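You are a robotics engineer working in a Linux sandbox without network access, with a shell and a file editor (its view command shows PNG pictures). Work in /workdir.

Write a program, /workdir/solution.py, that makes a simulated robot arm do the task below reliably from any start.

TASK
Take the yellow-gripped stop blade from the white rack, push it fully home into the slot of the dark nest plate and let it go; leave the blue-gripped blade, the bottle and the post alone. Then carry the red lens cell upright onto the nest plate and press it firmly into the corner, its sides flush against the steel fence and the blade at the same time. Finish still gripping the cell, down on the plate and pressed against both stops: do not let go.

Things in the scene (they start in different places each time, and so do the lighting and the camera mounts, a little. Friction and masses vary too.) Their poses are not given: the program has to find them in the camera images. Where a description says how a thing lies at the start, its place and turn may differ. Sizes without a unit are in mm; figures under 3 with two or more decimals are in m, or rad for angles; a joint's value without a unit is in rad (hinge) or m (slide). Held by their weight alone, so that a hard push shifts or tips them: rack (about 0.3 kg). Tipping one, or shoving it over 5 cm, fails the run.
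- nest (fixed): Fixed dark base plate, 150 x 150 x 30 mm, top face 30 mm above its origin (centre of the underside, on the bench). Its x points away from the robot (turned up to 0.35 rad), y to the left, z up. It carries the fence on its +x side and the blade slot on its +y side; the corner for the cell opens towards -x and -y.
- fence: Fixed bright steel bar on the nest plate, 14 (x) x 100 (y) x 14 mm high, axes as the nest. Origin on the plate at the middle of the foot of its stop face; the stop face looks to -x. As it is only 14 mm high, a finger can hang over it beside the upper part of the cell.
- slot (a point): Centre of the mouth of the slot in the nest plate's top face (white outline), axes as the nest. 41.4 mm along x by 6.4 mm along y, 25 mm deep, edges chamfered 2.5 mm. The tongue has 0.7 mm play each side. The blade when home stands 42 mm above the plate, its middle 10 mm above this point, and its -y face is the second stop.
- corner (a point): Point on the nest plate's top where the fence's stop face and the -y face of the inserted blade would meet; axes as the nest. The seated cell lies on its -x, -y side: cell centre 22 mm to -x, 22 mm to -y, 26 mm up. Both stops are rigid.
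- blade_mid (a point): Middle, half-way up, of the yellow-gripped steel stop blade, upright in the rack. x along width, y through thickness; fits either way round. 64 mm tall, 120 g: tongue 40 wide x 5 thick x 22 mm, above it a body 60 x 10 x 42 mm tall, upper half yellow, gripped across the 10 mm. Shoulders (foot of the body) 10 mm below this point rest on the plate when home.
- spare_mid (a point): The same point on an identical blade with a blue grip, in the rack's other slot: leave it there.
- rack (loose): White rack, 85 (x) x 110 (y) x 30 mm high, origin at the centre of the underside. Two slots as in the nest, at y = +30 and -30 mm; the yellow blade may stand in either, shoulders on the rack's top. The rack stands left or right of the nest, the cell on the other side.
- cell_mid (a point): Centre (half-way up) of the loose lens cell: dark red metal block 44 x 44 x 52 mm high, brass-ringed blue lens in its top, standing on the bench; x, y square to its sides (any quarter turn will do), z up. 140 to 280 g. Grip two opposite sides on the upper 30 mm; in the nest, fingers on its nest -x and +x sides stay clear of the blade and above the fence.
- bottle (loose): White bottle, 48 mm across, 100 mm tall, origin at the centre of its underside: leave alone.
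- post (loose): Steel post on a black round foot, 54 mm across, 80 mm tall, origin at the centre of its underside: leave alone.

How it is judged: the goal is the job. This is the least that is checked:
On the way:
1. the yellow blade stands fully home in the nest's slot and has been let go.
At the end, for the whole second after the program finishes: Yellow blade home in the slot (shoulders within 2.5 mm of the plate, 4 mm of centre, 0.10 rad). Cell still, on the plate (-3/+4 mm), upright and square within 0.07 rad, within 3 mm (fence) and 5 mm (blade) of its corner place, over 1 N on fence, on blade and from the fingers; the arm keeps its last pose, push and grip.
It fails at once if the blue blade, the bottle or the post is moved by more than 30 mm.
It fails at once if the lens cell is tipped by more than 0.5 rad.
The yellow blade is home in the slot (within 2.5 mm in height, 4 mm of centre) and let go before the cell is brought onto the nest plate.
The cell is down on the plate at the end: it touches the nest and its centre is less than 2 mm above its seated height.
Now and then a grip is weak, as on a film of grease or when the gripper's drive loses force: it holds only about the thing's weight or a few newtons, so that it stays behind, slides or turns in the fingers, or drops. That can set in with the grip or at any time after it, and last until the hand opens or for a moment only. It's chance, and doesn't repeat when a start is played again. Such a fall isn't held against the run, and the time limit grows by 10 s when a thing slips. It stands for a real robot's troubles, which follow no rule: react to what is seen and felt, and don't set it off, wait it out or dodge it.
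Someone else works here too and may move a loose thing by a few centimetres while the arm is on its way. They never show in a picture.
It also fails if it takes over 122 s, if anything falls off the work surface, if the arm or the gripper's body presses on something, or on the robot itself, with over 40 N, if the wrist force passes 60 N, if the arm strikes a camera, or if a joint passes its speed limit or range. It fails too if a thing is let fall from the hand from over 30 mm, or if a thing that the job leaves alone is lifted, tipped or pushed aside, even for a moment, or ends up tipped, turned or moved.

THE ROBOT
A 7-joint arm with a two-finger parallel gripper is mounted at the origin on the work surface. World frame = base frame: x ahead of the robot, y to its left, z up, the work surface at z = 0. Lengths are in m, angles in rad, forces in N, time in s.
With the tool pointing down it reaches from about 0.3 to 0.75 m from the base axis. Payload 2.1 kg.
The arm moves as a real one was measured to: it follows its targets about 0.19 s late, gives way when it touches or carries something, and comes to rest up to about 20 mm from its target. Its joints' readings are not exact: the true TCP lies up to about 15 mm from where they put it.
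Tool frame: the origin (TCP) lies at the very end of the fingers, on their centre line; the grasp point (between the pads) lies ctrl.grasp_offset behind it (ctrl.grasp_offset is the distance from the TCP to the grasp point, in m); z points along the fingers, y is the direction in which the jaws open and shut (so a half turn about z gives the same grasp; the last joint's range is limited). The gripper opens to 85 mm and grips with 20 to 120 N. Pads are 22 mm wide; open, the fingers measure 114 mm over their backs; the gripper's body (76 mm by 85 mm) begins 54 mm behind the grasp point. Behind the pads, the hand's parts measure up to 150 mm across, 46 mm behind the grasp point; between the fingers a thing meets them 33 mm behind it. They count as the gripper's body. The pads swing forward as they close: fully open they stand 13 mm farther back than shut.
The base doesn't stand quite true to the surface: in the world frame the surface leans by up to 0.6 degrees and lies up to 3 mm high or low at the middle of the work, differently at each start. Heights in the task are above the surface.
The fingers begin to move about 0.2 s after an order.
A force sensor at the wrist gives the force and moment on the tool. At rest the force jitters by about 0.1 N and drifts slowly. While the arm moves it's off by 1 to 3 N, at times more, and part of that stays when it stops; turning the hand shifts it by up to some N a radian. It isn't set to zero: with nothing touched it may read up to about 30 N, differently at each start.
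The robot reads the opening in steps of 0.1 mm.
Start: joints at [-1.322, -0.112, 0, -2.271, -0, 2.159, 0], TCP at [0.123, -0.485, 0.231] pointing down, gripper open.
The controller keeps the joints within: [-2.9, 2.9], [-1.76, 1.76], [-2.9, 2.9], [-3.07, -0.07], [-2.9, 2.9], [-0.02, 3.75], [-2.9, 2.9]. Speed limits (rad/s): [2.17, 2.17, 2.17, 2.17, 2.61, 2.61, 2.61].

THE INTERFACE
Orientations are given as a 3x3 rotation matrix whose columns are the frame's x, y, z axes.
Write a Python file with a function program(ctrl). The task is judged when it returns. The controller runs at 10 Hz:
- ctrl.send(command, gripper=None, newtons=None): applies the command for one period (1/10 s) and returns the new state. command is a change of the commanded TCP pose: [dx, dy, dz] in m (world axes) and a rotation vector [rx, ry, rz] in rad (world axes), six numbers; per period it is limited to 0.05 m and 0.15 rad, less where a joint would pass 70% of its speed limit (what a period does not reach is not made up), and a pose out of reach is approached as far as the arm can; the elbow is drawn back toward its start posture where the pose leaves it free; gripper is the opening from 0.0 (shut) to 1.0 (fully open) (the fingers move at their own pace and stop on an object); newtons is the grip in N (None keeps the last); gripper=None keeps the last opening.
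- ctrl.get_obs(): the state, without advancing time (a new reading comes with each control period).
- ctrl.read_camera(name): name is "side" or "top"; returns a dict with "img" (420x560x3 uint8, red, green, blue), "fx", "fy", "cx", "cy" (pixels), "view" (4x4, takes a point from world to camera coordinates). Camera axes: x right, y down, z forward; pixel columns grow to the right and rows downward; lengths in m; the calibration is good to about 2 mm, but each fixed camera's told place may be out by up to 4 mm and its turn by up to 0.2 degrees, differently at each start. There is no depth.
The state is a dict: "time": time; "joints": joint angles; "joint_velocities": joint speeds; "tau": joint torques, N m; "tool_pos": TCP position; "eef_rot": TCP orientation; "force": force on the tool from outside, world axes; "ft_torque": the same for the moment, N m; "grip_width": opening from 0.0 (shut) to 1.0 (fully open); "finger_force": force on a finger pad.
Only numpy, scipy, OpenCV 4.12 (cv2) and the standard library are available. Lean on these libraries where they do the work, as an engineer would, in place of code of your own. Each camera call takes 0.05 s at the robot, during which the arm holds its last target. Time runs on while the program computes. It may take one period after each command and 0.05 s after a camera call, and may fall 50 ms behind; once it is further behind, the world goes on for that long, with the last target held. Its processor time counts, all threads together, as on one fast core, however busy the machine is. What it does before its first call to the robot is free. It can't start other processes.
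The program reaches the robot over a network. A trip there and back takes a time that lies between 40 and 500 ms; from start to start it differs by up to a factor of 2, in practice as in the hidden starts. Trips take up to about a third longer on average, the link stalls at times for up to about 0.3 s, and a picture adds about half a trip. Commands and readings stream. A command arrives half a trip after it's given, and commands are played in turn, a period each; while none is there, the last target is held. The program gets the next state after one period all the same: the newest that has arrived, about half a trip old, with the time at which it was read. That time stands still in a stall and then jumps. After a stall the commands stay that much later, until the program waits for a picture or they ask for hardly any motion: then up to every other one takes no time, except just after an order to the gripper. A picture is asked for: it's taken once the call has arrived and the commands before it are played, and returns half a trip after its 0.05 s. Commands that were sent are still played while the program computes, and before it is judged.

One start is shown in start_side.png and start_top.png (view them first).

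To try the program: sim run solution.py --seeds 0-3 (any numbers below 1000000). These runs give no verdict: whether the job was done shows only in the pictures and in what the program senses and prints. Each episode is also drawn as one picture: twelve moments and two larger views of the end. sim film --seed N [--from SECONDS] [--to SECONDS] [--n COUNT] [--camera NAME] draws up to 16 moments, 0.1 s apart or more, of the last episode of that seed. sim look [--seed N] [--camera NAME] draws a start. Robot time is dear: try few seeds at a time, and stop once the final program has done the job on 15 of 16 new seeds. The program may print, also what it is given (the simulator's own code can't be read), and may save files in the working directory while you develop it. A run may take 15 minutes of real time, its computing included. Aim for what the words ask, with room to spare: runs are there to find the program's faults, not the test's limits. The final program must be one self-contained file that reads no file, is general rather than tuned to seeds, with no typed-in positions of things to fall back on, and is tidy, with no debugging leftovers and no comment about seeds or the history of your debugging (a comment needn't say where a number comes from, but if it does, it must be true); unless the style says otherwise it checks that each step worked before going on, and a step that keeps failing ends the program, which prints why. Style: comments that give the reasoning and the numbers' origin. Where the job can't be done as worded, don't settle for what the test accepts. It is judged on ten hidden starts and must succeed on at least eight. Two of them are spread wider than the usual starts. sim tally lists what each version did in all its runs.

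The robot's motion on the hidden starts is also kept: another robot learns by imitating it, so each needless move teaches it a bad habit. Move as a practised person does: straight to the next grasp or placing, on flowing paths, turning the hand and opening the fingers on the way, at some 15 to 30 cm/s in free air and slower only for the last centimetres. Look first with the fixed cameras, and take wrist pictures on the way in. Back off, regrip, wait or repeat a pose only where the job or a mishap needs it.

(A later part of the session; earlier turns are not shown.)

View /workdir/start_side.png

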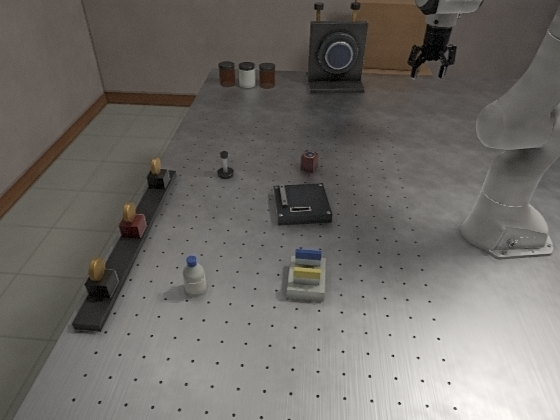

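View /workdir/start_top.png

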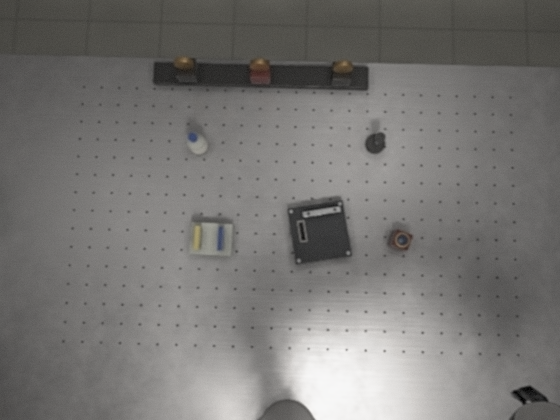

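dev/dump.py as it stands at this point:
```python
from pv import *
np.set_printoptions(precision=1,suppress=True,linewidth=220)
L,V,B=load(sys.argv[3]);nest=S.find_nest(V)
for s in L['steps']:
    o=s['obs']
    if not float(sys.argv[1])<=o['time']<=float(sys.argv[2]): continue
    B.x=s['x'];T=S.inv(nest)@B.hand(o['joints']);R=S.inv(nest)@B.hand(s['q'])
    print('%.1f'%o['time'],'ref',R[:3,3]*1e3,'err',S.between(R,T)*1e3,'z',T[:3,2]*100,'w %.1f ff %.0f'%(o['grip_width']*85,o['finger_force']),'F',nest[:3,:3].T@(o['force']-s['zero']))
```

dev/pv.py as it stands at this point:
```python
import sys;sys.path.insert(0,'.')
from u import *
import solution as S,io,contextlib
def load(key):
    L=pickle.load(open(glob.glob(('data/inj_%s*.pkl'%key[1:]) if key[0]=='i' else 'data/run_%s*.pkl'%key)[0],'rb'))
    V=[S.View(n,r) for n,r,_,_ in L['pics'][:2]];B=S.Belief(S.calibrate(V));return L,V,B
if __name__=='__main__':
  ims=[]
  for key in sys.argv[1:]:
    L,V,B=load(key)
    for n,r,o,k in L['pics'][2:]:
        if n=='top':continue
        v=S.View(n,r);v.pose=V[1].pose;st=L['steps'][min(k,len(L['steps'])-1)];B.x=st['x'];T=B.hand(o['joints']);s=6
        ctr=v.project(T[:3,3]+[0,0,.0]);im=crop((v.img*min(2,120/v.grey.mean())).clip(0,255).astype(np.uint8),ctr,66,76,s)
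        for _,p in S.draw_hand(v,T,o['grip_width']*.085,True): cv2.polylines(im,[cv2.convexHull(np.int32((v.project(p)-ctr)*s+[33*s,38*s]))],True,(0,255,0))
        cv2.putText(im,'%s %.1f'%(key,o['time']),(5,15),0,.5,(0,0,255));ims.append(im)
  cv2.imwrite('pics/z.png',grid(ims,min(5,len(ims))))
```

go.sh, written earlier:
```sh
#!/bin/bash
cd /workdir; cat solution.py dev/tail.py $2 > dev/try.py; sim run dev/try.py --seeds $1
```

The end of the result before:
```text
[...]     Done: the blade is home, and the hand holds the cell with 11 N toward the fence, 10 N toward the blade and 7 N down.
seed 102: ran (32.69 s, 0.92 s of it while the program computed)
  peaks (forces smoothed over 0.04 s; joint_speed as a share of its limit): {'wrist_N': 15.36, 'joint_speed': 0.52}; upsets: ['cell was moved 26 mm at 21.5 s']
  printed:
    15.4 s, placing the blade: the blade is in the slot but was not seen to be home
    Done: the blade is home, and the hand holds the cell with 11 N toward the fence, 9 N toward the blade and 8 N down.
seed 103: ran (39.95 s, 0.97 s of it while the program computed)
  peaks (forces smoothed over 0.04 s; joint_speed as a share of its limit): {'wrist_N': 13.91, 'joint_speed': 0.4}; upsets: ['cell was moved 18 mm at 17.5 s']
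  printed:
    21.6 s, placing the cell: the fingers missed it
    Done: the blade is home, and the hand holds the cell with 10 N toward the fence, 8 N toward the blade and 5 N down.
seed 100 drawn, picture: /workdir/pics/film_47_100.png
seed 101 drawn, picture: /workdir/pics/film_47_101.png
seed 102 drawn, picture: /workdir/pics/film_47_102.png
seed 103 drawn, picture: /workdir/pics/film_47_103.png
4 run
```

```bash
cd /workdir && sim film --seed 103 --from 15 --to 24 --n 16; sim film --seed 102 --from 10 --to 17 --n 12
```

View /workdir/pics/film_47_103.png

View /workdir/pics/film_47_102.png

```text
picture: /workdir/pics/part_2_103.png
picture: /workdir/pics/part_3_102.png
```

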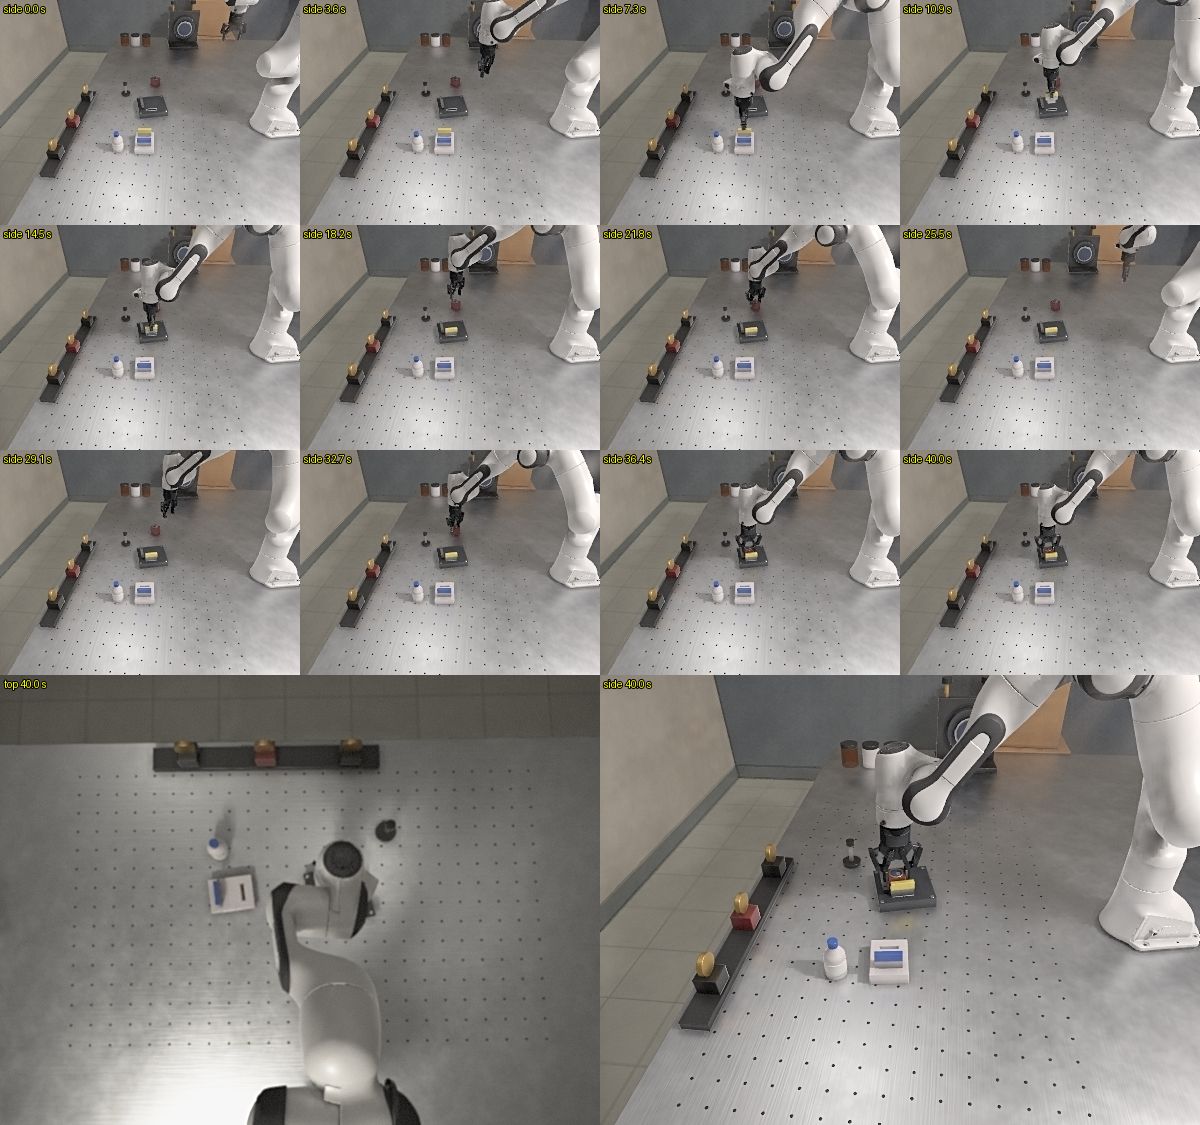

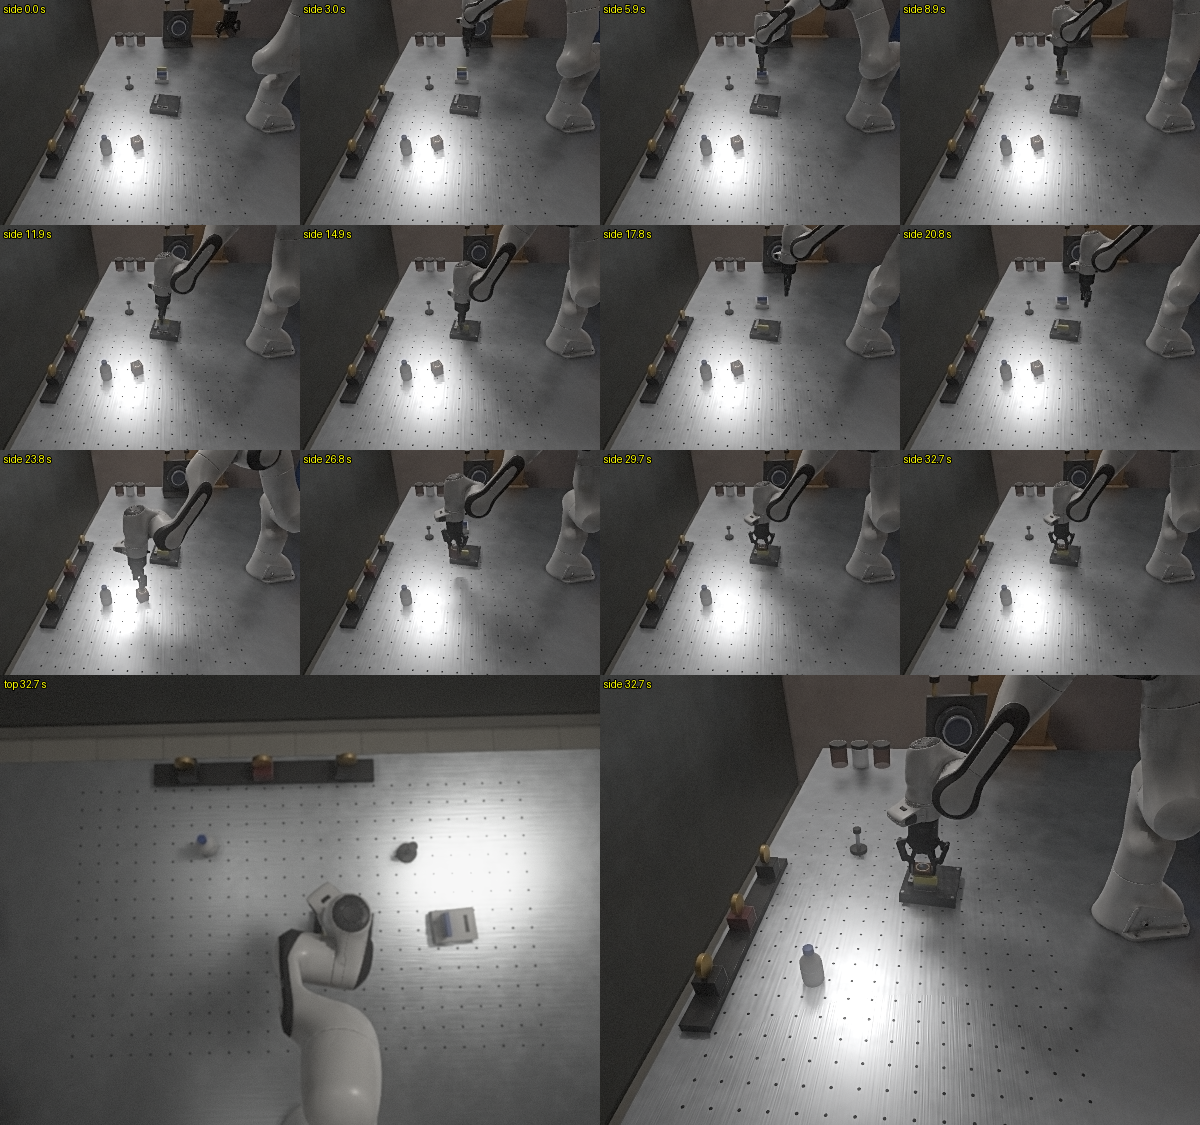

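View /workdir/pics/part_2_103.png

```bash
cd /workdir && dev/go.sh 102-103
```

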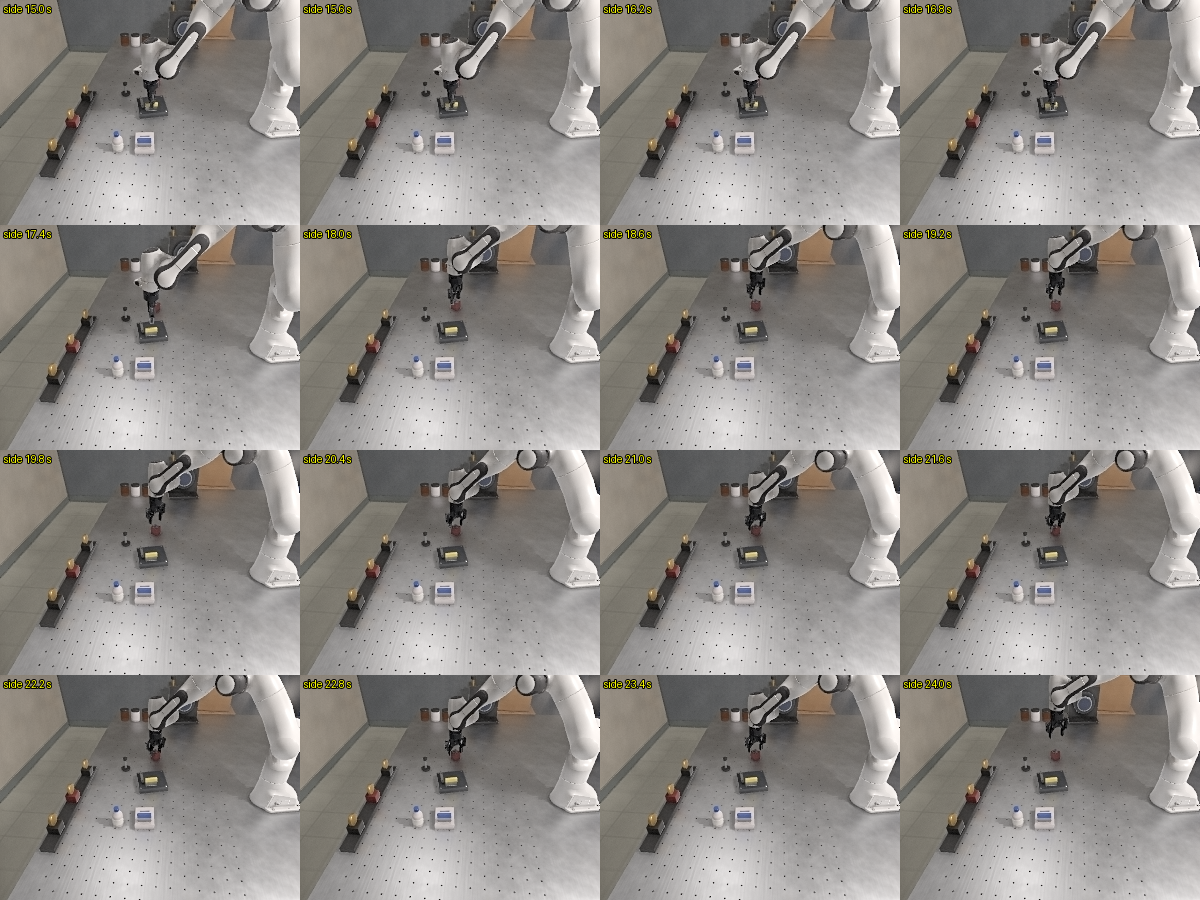

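```text
seed 102: ran (29.22 s, 0.53 s of it while the program computed)
  peaks (forces smoothed over 0.04 s; joint_speed as a share of its limit): {'wrist_N': 15.4, 'joint_speed': 0.52}; upsets: ['cell was moved 26 mm at 17.7 s']
  printed:
      4.3 sight_rack [ 5.6  1.4 43.6] F [-0.7 -0.1 -0.1] ff 0
      6.4 close_on [ 1.  -0.3 -0.6 -0.6 -1.8  0.3] F [-0.2 -0.2 -0.9] ff 62
      10.6 see_blade [-4.6 -1.5 40.6] slip [-2.8  0.1  5.2] F [ 0.1 -0.1 -0.6] ff 62
      15.7 see_blade [ 0.6 -0.3 -0.2] slip [-2.9 -0.   5.2] F [-0.4 -0.1  6.1] ff 63
      18.9 sight_cell [-24.4   8.1] F [ 0.1 -0.2 -0.7] ff 0
      21.2 close_on [ 0.8 -0.6  0.1  0.8  0.6 -0.5] F [-0.3 -0.3 -0.9] ff 62
      24.6 carry_cell [-6.5 -6.1 -0.3] F [-0.1  0.4  2.2] ff 62
      27.3 press_cell True [-2.7  3.2  0.1] tilt [ 1.4  9.5 -8.4] F [-11.1  -8.3   7.7] ff 60
    Done: the blade is home, and the hand holds the cell with 11 N toward the fence, 8 N toward the blade and 8 N down.
    KEY 1e881e0a
seed 103: ran (29.12 s, 0.71 s of it while the program computed)
  peaks (forces smoothed over 0.04 s; joint_speed as a share of its limit): {'wrist_N': 13.22, 'joint_speed': 0.42}; upsets: ['cell was moved 18 mm at 17.6 s']
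  printed:
      6.3 sight_rack [ 0.1  0.2 -2.9] F [-0.3 -0.3  0.2] ff 0
      8.5 close_on [ 0.5 -0.7 -1.3 -0.6  0.9 -0.8] F [-1.1  0.3 -1.2] ff 62
      12.2 see_blade [-0.7 -1.  39.7] slip [-0.7  0.1  1.3] F [ 0.2  0.5 -0.2] ff 62
      15.5 see_blade [-1.6 -0.2  0.1] slip [-0.7  0.2  1.3] F [-1.4 -0.5  7.6] ff 63
      19.1 sight_cell [ -0.1 -17.3] F [ 0.4  0.3 -0.2] ff 0
      21.3 close_on [ 2.   0.4  1.3 -1.9 -1.3  1.3] F [ 0.9 -1.  -0.9] ff 64
      24.3 carry_cell [-7.7 -4.6 -2.3] F [-0.3 -0.1  1.5] ff 64
      27.1 press_cell True [-0.7  3.8 -2.1] tilt [-0.5  6.5 -2.2] F [-10.   -8.2   4.7] ff 65
    Done: the blade is home, and the hand holds the cell with 10 N toward the fence, 8 N toward the blade and 5 N down.
    KEY 4783d935
seed 102 drawn, picture: /workdir/pics/film_49_102.png
seed 103 drawn, picture: /workdir/pics/film_49_103.png
2 run
```

```bash
cd /workdir && python3 dev/dump.py 20.4 21.6 4783 | cut -c1-170; python3 dev/dump.py 12 17 1e88 | cut -c1-170; python3 dev/pv.py 1e88; cat dev/u.py | head -40
```

View /workdir/pics/z.png

```text
20.4 ref [ -64.2 -253.2   -6. ] err [-1.3  2.3 17.1  3.7 -2.9  0.6] z [   0.3    0.4 -100. ] w 70.0 ff 0 F [ 0.2 -0.3 -0.2]
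20.5 ref [ -64.2 -253.2   -6. ] err [-1.1  2.2  8.   2.6 -0.1  1. ] z [   0.     0.3 -100. ] w 70.0 ff 0 F [-0.5 -0.2 -0.4]
20.6 ref [ -64.2 -253.2   -6. ] err [-0.8  2.4  4.4  2.4  0.9  1.2] z [  -0.1    0.2 -100. ] w 70.0 ff 0 F [ 0.2 -0.  -0.2]
20.7 ref [ -64.2 -253.2   -6. ] err [-0.2  2.4  0.5  2.2  1.9  1.6] z [  -0.2    0.2 -100. ] w 70.0 ff 0 F [-0.   0.2 -0.1]
20.8 ref [ -64.2 -253.2   -6. ] err [ 0.3  2.1 -0.9  2.   2.3  1.7] z [  -0.2    0.2 -100. ] w 70.0 ff 0 F [0.1 0.3 0.1]
20.9 ref [ -64.2 -253.2   -6. ] err [ 0.7  1.5 -0.5  1.1  1.7  1.6] z [  -0.2    0.1 -100. ] w 70.0 ff 0 F [0.  0.2 0.1]
21.0 ref [ -64.2 -253.2   -6. ] err [ 0.9  1.2 -0.3  0.6  1.4  1.5] z [  -0.1    0.1 -100. ] w 70.0 ff 0 F [0.1 0.1 0.2]
21.1 ref [ -64.2 -253.2   -6. ] err [ 1.   1.  -0.2  0.4  1.3  1.4] z [  -0.1    0.  -100. ] w 68.6 ff 0 F [ 0.1  0.2 -0. ]
21.2 ref [ -64.2 -253.2   -6. ] err [ 0.9  0.9 -0.3  0.3  1.8  1.5] z [  -0.2    0.  -100. ] w 45.8 ff 0 F [ 0.3 -0.   0.2]
21.3 ref [ -64.2 -253.2   -6. ] err [ 2.  -0.1  1.3 -2.1 -0.8  1.3] z [   0.1   -0.2 -100. ] w 42.8 ff 64 F [ 0.9 -1.  -0.9]
21.4 ref [ -64.2 -253.2   -5. ] err [ 2.   0.2 -0.2 -1.2 -0.7  1.3] z [   0.1   -0.1 -100. ] w 42.8 ff 64 F [-0.  -0.1 -1.4]
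21.5 ref [ -64.2 -253.2   -0.4] err [ 1.8  0.4 -5.3 -0.4 -0.1  1.4] z [   0.   -0. -100.] w 42.8 ff 64 F [-0.1  0.1 -1.3]
12.0 ref [14.5 44.  28.3] err [-0.1 -0.   4.9  1.  -0.3 -0.1] z [  -0.3    0.1 -100. ] w 9.0 ff 62 F [ 0.3  0.1 -0.3]
12.2 ref [14.5 44.  28.3] err [ 0.1  0.1  3.2  1.6 -0.  -0.2] z [  -0.3    0.2 -100. ] w 9.0 ff 62 F [ 0.3 -0.5 -0.1]
12.3 ref [14.5 44.  28.3] err [ 0.1  0.   2.5  1.7  0.1 -0.4] z [  -0.3    0.2 -100. ] w 9.0 ff 62 F [ 0.1 -0.4 -0. ]
12.3 ref [14.5 44.  28.3] err [ 0.1  0.   2.1  1.5  0.1 -0.3] z [  -0.3    0.1 -100. ] w 9.0 ff 62 F [ 0.1 -0.3 -0.2]
12.4 ref [14.5 44.  28.3] err [0.1 0.1 1.6 1.1 0.  0. ] z [  -0.3    0.1 -100. ] w 9.0 ff 62 F [-0.4 -0.3  1.8]
12.6 ref [14.5 44.  28.3] err [ 0.2  0.1  1.7  0.7 -0.2  0.2] z [  -0.3    0.1 -100. ] w 9.0 ff 62 F [-0.5 -0.3  1.4]
12.7 ref [14.5 44.  28.3] err [0.1 0.1 1.5 0.7 0.1 0.2] z [  -0.3    0.1 -100. ] w 9.0 ff 62 F [-0.2 -0.2  3.7]
12.8 ref [14.5 44.  28.3] err [0.1 0.1 1.4 0.8 0.3 0.2] z [  -0.4    0.1 -100. ] w 9.0 ff 63 F [-0.  -0.4  5.9]
12.9 ref [14.5 44.  28.3] err [0.  0.1 1.3 0.9 0.5 0.2] z [  -0.4    0.1 -100. ] w 9.0 ff 63 F [ 0.1 -0.3  8.3]
13.0 ref [14.5 44.  28.3] err [-0.   0.1  1.2  1.   0.7  0.2] z [  -0.4    0.1 -100. ] w 9.0 ff 63 F [ 0.3 -0.3  9.8]
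13.1 ref [14.5 44.  28.3] err [-0.   0.1  1.2  1.   0.7  0.2] z [  -0.4    0.1 -100. ] w 9.0 ff 63 F [ 0.2 -0.2 10.3]
13.2 ref [14.5 44.  28.3] err [0.  0.1 1.3 1.  0.6 0.2] z [  -0.4    0.1 -100. ] w 9.0 ff 63 F [-0.4 -0.4  9.9]
13.2 ref [14.5 44.  28.3] err [0.1 0.1 1.3 1.  0.4 0.2] z [  -0.4    0.1 -100. ] w 9.0 ff 63 F [-0.9 -0.4  9.2]
13.3 ref [14.5 44.  28.3] err [-0.1  1.5  0.9  2.7  1.2  0.7] z [  -0.5    0.3 -100. ] w 9.0 ff 63 F [ 1.4 -2.1  6.7]
13.5 ref [14.5 44.  28.3] err [-0.1  1.8  0.8  2.5  1.3  0.6] z [  -0.5    0.3 -100. ] w 9.0 ff 63 F [ 1.6 -1.1  7.1]
13.6 ref [14.5 44.  28.3] err [-0.2  1.5  0.7  2.3  1.4  0. ] z [  -0.5    0.2 -100. ] w 9.0 ff 63 F [1.4 1.1 7.5]
13.6 ref [14.5 44.  28.3] err [-0.1  0.8  0.7  1.7  1.5 -1.1] z [  -0.5    0.2 -100. ] w 9.0 ff 63 F [1.3 1.9 7.5]
13.8 ref [14.5 44.  28.3] err [ 0.   0.1  0.8  2.5  1.2 -3. ] z [  -0.5    0.2 -100. ] w 9.0 ff 63 F [-0.2  3.4  6.5]
13.9 ref [14.5 44.  28.3] err [ 0.2  0.3  0.8  2.5  0.7 -2.6] z [  -0.4    0.2 -100. ] w 9.0 ff 63 F [-1.3  1.5  6.9]
14.0 ref [14.5 44.  28.3] err [ 0.1  0.5  0.6  2.2  1.1 -1.1] z [  -0.4    0.2 -100. ] w 9.0 ff 63 F [-0.1 -0.1  8. ]
14.0 ref [14.5 44.  28.3] err [ 0.   0.6  0.6  2.   1.1 -0.5] z [  -0.5    0.2 -100. ] w 9.0 ff 63 F [ 0.  -0.   8.2]
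14.1 ref [14.5 44.  28.3] err [0.  1.2 0.6 2.2 1.1 0.9] z [  -0.5    0.2 -100. ] w 9.0 ff 63 F [ 0.4 -2.2  7.8]
14.2 ref [14.5 44.  28.3] err [0.  1.5 0.6 2.3 1.1 0.8] z [  -0.5    0.2 -100. ] w 9.0 ff 63 F [0.2 0.5 8.1]
14.3 ref [14.5 44.  28.3] err [ 0.4  1.3 -0.4  2.4 -0.2  0.4] z [  -0.3    0.2 -100. ] w 9.0 ff 62 F [ 2.5 -0.7  0.5]
14.4 ref [14.5 44.  27.9] err [ 0.5  1.9 -2.7  3.3 -0.4  0.5] z [  -0.3    0.3 -100. ] w 9.0 ff 62 F [ 3.3 -3.6  1. ]
14.5 ref [14.5 44.  25.2] err [ 0.3  1.7 -1.8  3.2  0.4  0.1] z [  -0.4    0.3 -100. ] w 9.0 ff 62 F [ 5.4 -1.6  0.9]
14.6 ref [14.5 44.  23.4] err [ 0.2  1.5 -0.6  2.9  0.7  0. ] z [  -0.4    0.3 -100. ] w 9.0 ff 62 F [6.1 0.4 0.9]
14.7 ref [14.5 44.  22.8] err [ 0.4  1.2 -0.3  2.6 -0.1 -0. ] z [  -0.3    0.3 -100. ] w 9.0 ff 62 F [3.4 0.2 0.9]
14.8 ref [14.5 44.  22.5] err [ 0.5  0.6 -0.9  2.5 -0.3 -0.3] z [  -0.3    0.2 -100. ] w 9.0 ff 62 F [3.2 0.2 0.9]
14.9 ref [14.5 44.  21.6] err [ 0.4  0.7 -0.7  2.6  0.2 -0.2] z [  -0.4    0.3 -100. ] w 9.0 ff 62 F [ 3.5 -0.4  0.9]
15.0 ref [14.5 44.  20.9] err [ 0.4  0.7 -1.7  2.7  0.5 -0.2] z [  -0.4    0.3 -100. ] w 9.0 ff 62 F [3.6 0.  0.7]
15.2 ref [14.5 44.  19.2] err [ 0.4  0.7 -4.4  2.8  1.2 -0.2] z [  -0.5    0.3 -100. ] w 9.0 ff 62 F [3.5 0.4 0.4]
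16.0 ref [15.1 44.7 12. ] err [-0.  -0.  -0.  -0.1  0.  -0. ] z [  -0.6    0.2 -100. ] w 9.0 ff 63 F [-0.5 -0.1  6.2]
16.1 ref [15.1 44.7 12. ] err [-0.  -0.  -0.  -0.1  0.  -0. ] z [  -0.6    0.2 -100. ] w 9.0 ff 63 F [-0.4 -0.1  6.3]
16.2 ref [15.1 44.7 12. ] err [-0.  -0.  -0.  -0.1  0.  -0. ] z [  -0.6    0.2 -100. ] w 9.0 ff 63 F [-0.4 -0.1  6.2]
16.3 ref [15.1 44.7 12. ] err [-0.  -0.  -0.  -0.1  0.  -0. ] z [  -0.6    0.2 -100. ] w 9.0 ff 63 F [-0.4 -0.2  6.2]
16.3 ref [15.1 44.7 12. ] err [ 0.3  0.   0.2  0.4 -0.5 -0. ] z [  -0.5    0.3 -100. ] w 9.0 ff 62 F [-0.2 -0.4  1. ]
16.5 ref [15.1 44.7 12. ] err [ 0.7 -0.   0.3  0.9 -1.   0.3] z [  -0.5    0.3 -100. ] w 23.4 ff 0 F [ 0.  -0.3  1.4]
16.6 ref [15.1 44.7 13. ] err [ 1.1 -0.1 -0.5  1.  -1.7  0.3] z [  -0.4    0.3 -100. ] w 38.4 ff 0 F [ 0.  -0.2  1.3]
16.6 ref [15.1 44.7 17.5] err [ 1.2 -0.1 -4.9  1.  -1.9  0.2] z [  -0.4    0.3 -100. ] w 44.5 ff 0 F [ 0.1 -0.4  0.9]
16.8 ref [15.3 45.5 27.2] err [  1.1  -1.  -14.5   1.   -2.1  -1.6] z [  -0.4    0.3 -100. ] w 45.0 ff 0 F [ 0.1 -0.2  0.6]
16.9 ref [16.2 49.5 40.6] err [  0.3  -4.9 -28.    1.   -1.9 -10. ] z [  -0.4    0.3 -100. ] w 45.0 ff 0 F [-0.  -0.2  0.4]
17.0 ref [18.3 58.9 54.5] err [ -2.  -14.3 -41.8   0.9  -1.  -30.1] z [  -0.4    0.3 -100. ] w 45.0 ff 0 F [ 0.1 -0.   0. ]
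import pickle,glob,numpy as np,cv2,sys
from scipy.spatial.transform import Rotation as Ro
np.set_printoptions(precision=2,suppress=True,linewidth=200)
def proj(c,P):
    q=np.asarray(P)@c['view'][:3,:3].T+c['view'][:3,3]; return np.stack([c['fx']*q[...,0]/q[...,2]+c['cx'],c['fy']*q[...,1]/q[...,2]+c['cy']],-1)
def crop(im,c,w,h,s):
    M=np.array([[s,0,w*s/2-c[0]*s],[0,s,h*s/2-c[1]*s]]);return cv2.warpAffine(np.ascontiguousarray(im[...,::-1]),M,(int(w*s),int(h*s)),flags=cv2.INTER_CUBIC)
def grid(ims,n):
    ims=list(ims)
    while len(ims)%n: ims.append(np.zeros_like(ims[0]))
    return np.vstack([np.hstack(ims[i:i+n]) for i in range(0,len(ims),n)])
def plot(panels,fn,W=1800,H=230):
    out=[]
    cols=[(0,0,220),(0,150,0),(220,0,0),(0,140,255),(200,0,200),(150,150,0),(0,0,0)]
    t0=min(p[1].min() for p in panels);t1=max(p[1].max() for p in panels)
    for name,t,Y in panels:
        Y=np.asarray(Y,float).reshape(len(t),-1);im=np.full((H,W,3),255,np.uint8)
        lo,hi=np.nanmin(Y),np.nanmax(Y);hi+=1e-9
        X=lambda t:60+(t-t0)/(t1-t0)*(W-70);F=lambda y:H-15-(y-lo)/(hi-lo)*(H-30)
        st=10**np.floor(np.log10((hi-lo)/2));st*=(1 if (hi-lo)/st<10 else 2)
        for v in np.arange(np.ceil(lo/st)*st,hi,st):
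            cv2.line(im,(60,int(F(v))),(W,int(F(v))),(220,220,220) if abs(v)>1e-9 else (120,120,120));cv2.putText(im,'%.4g'%round(v,6),(2,int(F(v))+4),0,.4,(0,0,0))
        for v in np.arange(np.ceil(t0),t1,1):
            cv2.line(im,(int(X(v)),0),(int(X(v)),H-12),(230,230,230));cv2.putText(im,'%d'%v,(int(X(v))-5,H-2),0,.35,(0,0,0))
        for k in range(Y.shape[1]):
            cv2.polylines(im,[np.int32(np.c_[X(t),F(Y[:,k])]*8)],False,cols[k%7],1,cv2.LINE_AA,3)
        cv2.putText(im,name,(70,14),0,.5,(0,0,0));out.append(im)
    cv2.imwrite(fn,np.vstack(out))
```

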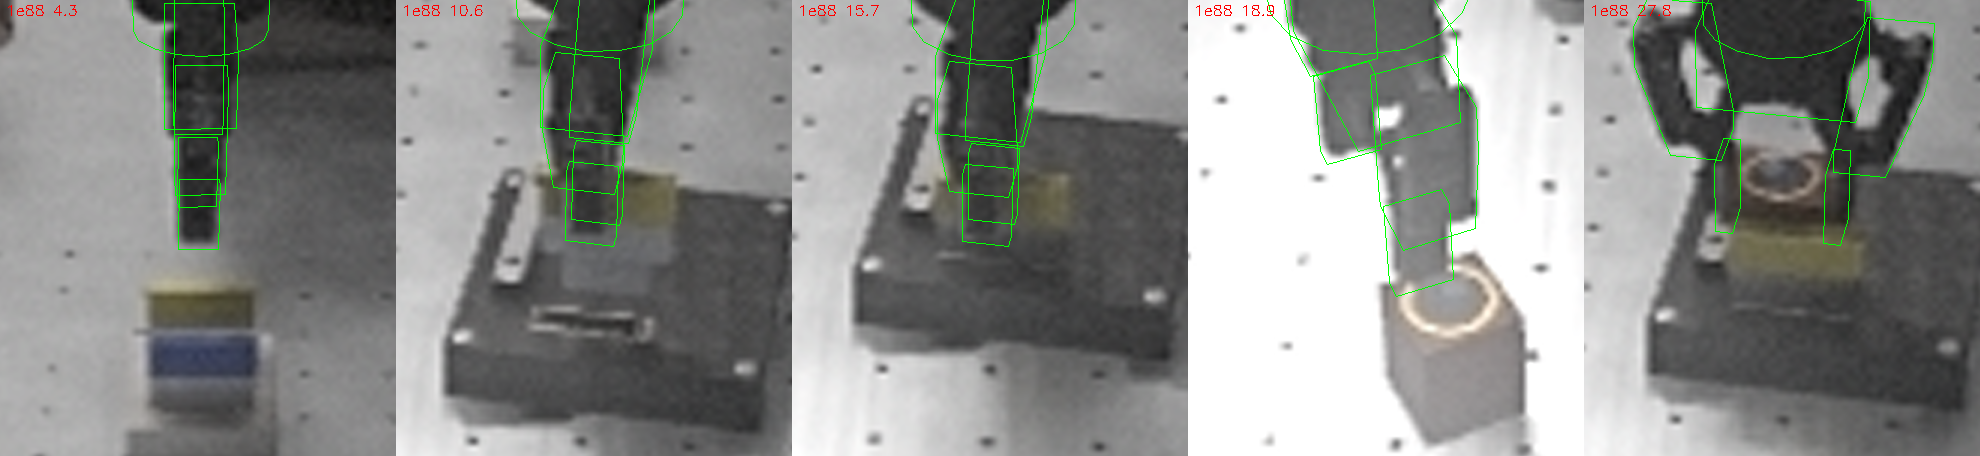

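```bash
cd /workdir && cat dev/cap.py; cat dev/t2.py; cat > dev/r1.py <<'E'
from pv import *
np.set_printoptions(precision=2)
L,V,B=load('1e88');r0=S.find_rack(V);print('first',r0[:2,3]*1e3,S.yaw_of(r0))
for vs in ([V[0]],[V[1]]):
    r=S.fit_rack(vs,r0[:2,3],S.yaw_of(r0));print(vs[0].name,None if r is None else S.between(r0,r)[[0,1,5]]*1e3)
n,r,o,k=L['pics'][3];v=S.View(n,r);v.pose=V[1].pose;B.x=L['steps'][k]['x']
fr=S.draw_hand(v,B.hand(o['joints']),o['grip_width']*.085,True)
xy=S.spot(v,'yellow',[('g',S.grip_box(r0))],35);print('spot',(xy-r0[:2,3])*1e3)
ims=[]
for x in (xy,r0[:2,3]):
  for f in (fr,()):
    r1=S.fit_rack([v],x,S.yaw_of(r0),f);print(S.between(r0,r1)[[0,1,5]]*1e3)
for vv in (V[0],V[1],v):
  ctr=vv.project(S.apply(r0,(0,.03,.03)));s=10
  for img in ((vv.img*1.5).clip(0,255).astype(np.uint8), np.dstack([128+4*(vv.img@S.CHROMA)[...,0],128+4*(vv.img@S.CHROMA)[...,1],128+0*vv.grey]).clip(0,255).astype(np.uint8)):
    im=crop(img,ctr,50,50,s)
    for T,c in((r0,(0,255,0)),(r1,(0,0,255))):
      for b in (T,T@S.TO_SPARE): cv2.polylines(im,[cv2.convexHull(np.int32((vv.project(S.grip_box(b))-ctr)*s+25*s))],True,c)
    ims.append(im)
cv2.imwrite('pics/z.png',grid(ims[::2]+ims[1::2],3))
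E
python3 dev/r1.py
```

View /workdir/pics/z.png

```text
import numpy as np, pickle, os, zlib
def program(ctrl):
    d={'obs':ctrl.get_obs()}
    for n in('top','side'):
        d[n+'0']=ctrl.read_camera(n)
    key='%08x'%zlib.crc32(d['top0']['view'].tobytes())
    pickle.dump(d,open('/workdir/data/cap_%s.pkl'%key,'wb'))
    print(key,ctrl.get_obs()['time'])
import sys;sys.path.insert(0,'.')
from u import *
import solution as S,time
for f in sorted(glob.glob('data/cap*')):
    d=pickle.load(open(f,'rb'));t=time.process_time();V=[S.View(n,d[n+'0']) for n in('top','side')];S.calibrate(V)
    n,r=S.find_nest(V),S.find_rack(V);c=S.find_cell(V,n);b=S.find_bystanders(V,n,r,c);t=time.process_time()-t
    ty=[cv2.remap(v.tint("yellow"),v.project(S.apply(r,[[(x,0,.032) for x in(-.02,.02)]])).astype(np.float32),None,1).min() for v in V]
    m=V[0].project(S.apply(c,(0,0,.054)));rgb=cv2.getRectSubPix(V[0].img,(5,5),tuple(m)).mean((0,1))
    print(f[9:13],n[:2,3],r[:2,3],c[:3,3],len(b),np.array(ty),rgb,round(t,2))
first [ 514.18 -413.94] 0.03916676193809419
top [-0.08 -0.09  5.06]
side [ 0.2  -0.43  0.11]
spot [ 3.62 -7.13]
[ 5.58  1.4  43.58]
[ 4.21  1.93 33.97]
[2.04 0.3  8.54]
[2.5 3.4 3.4]
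```

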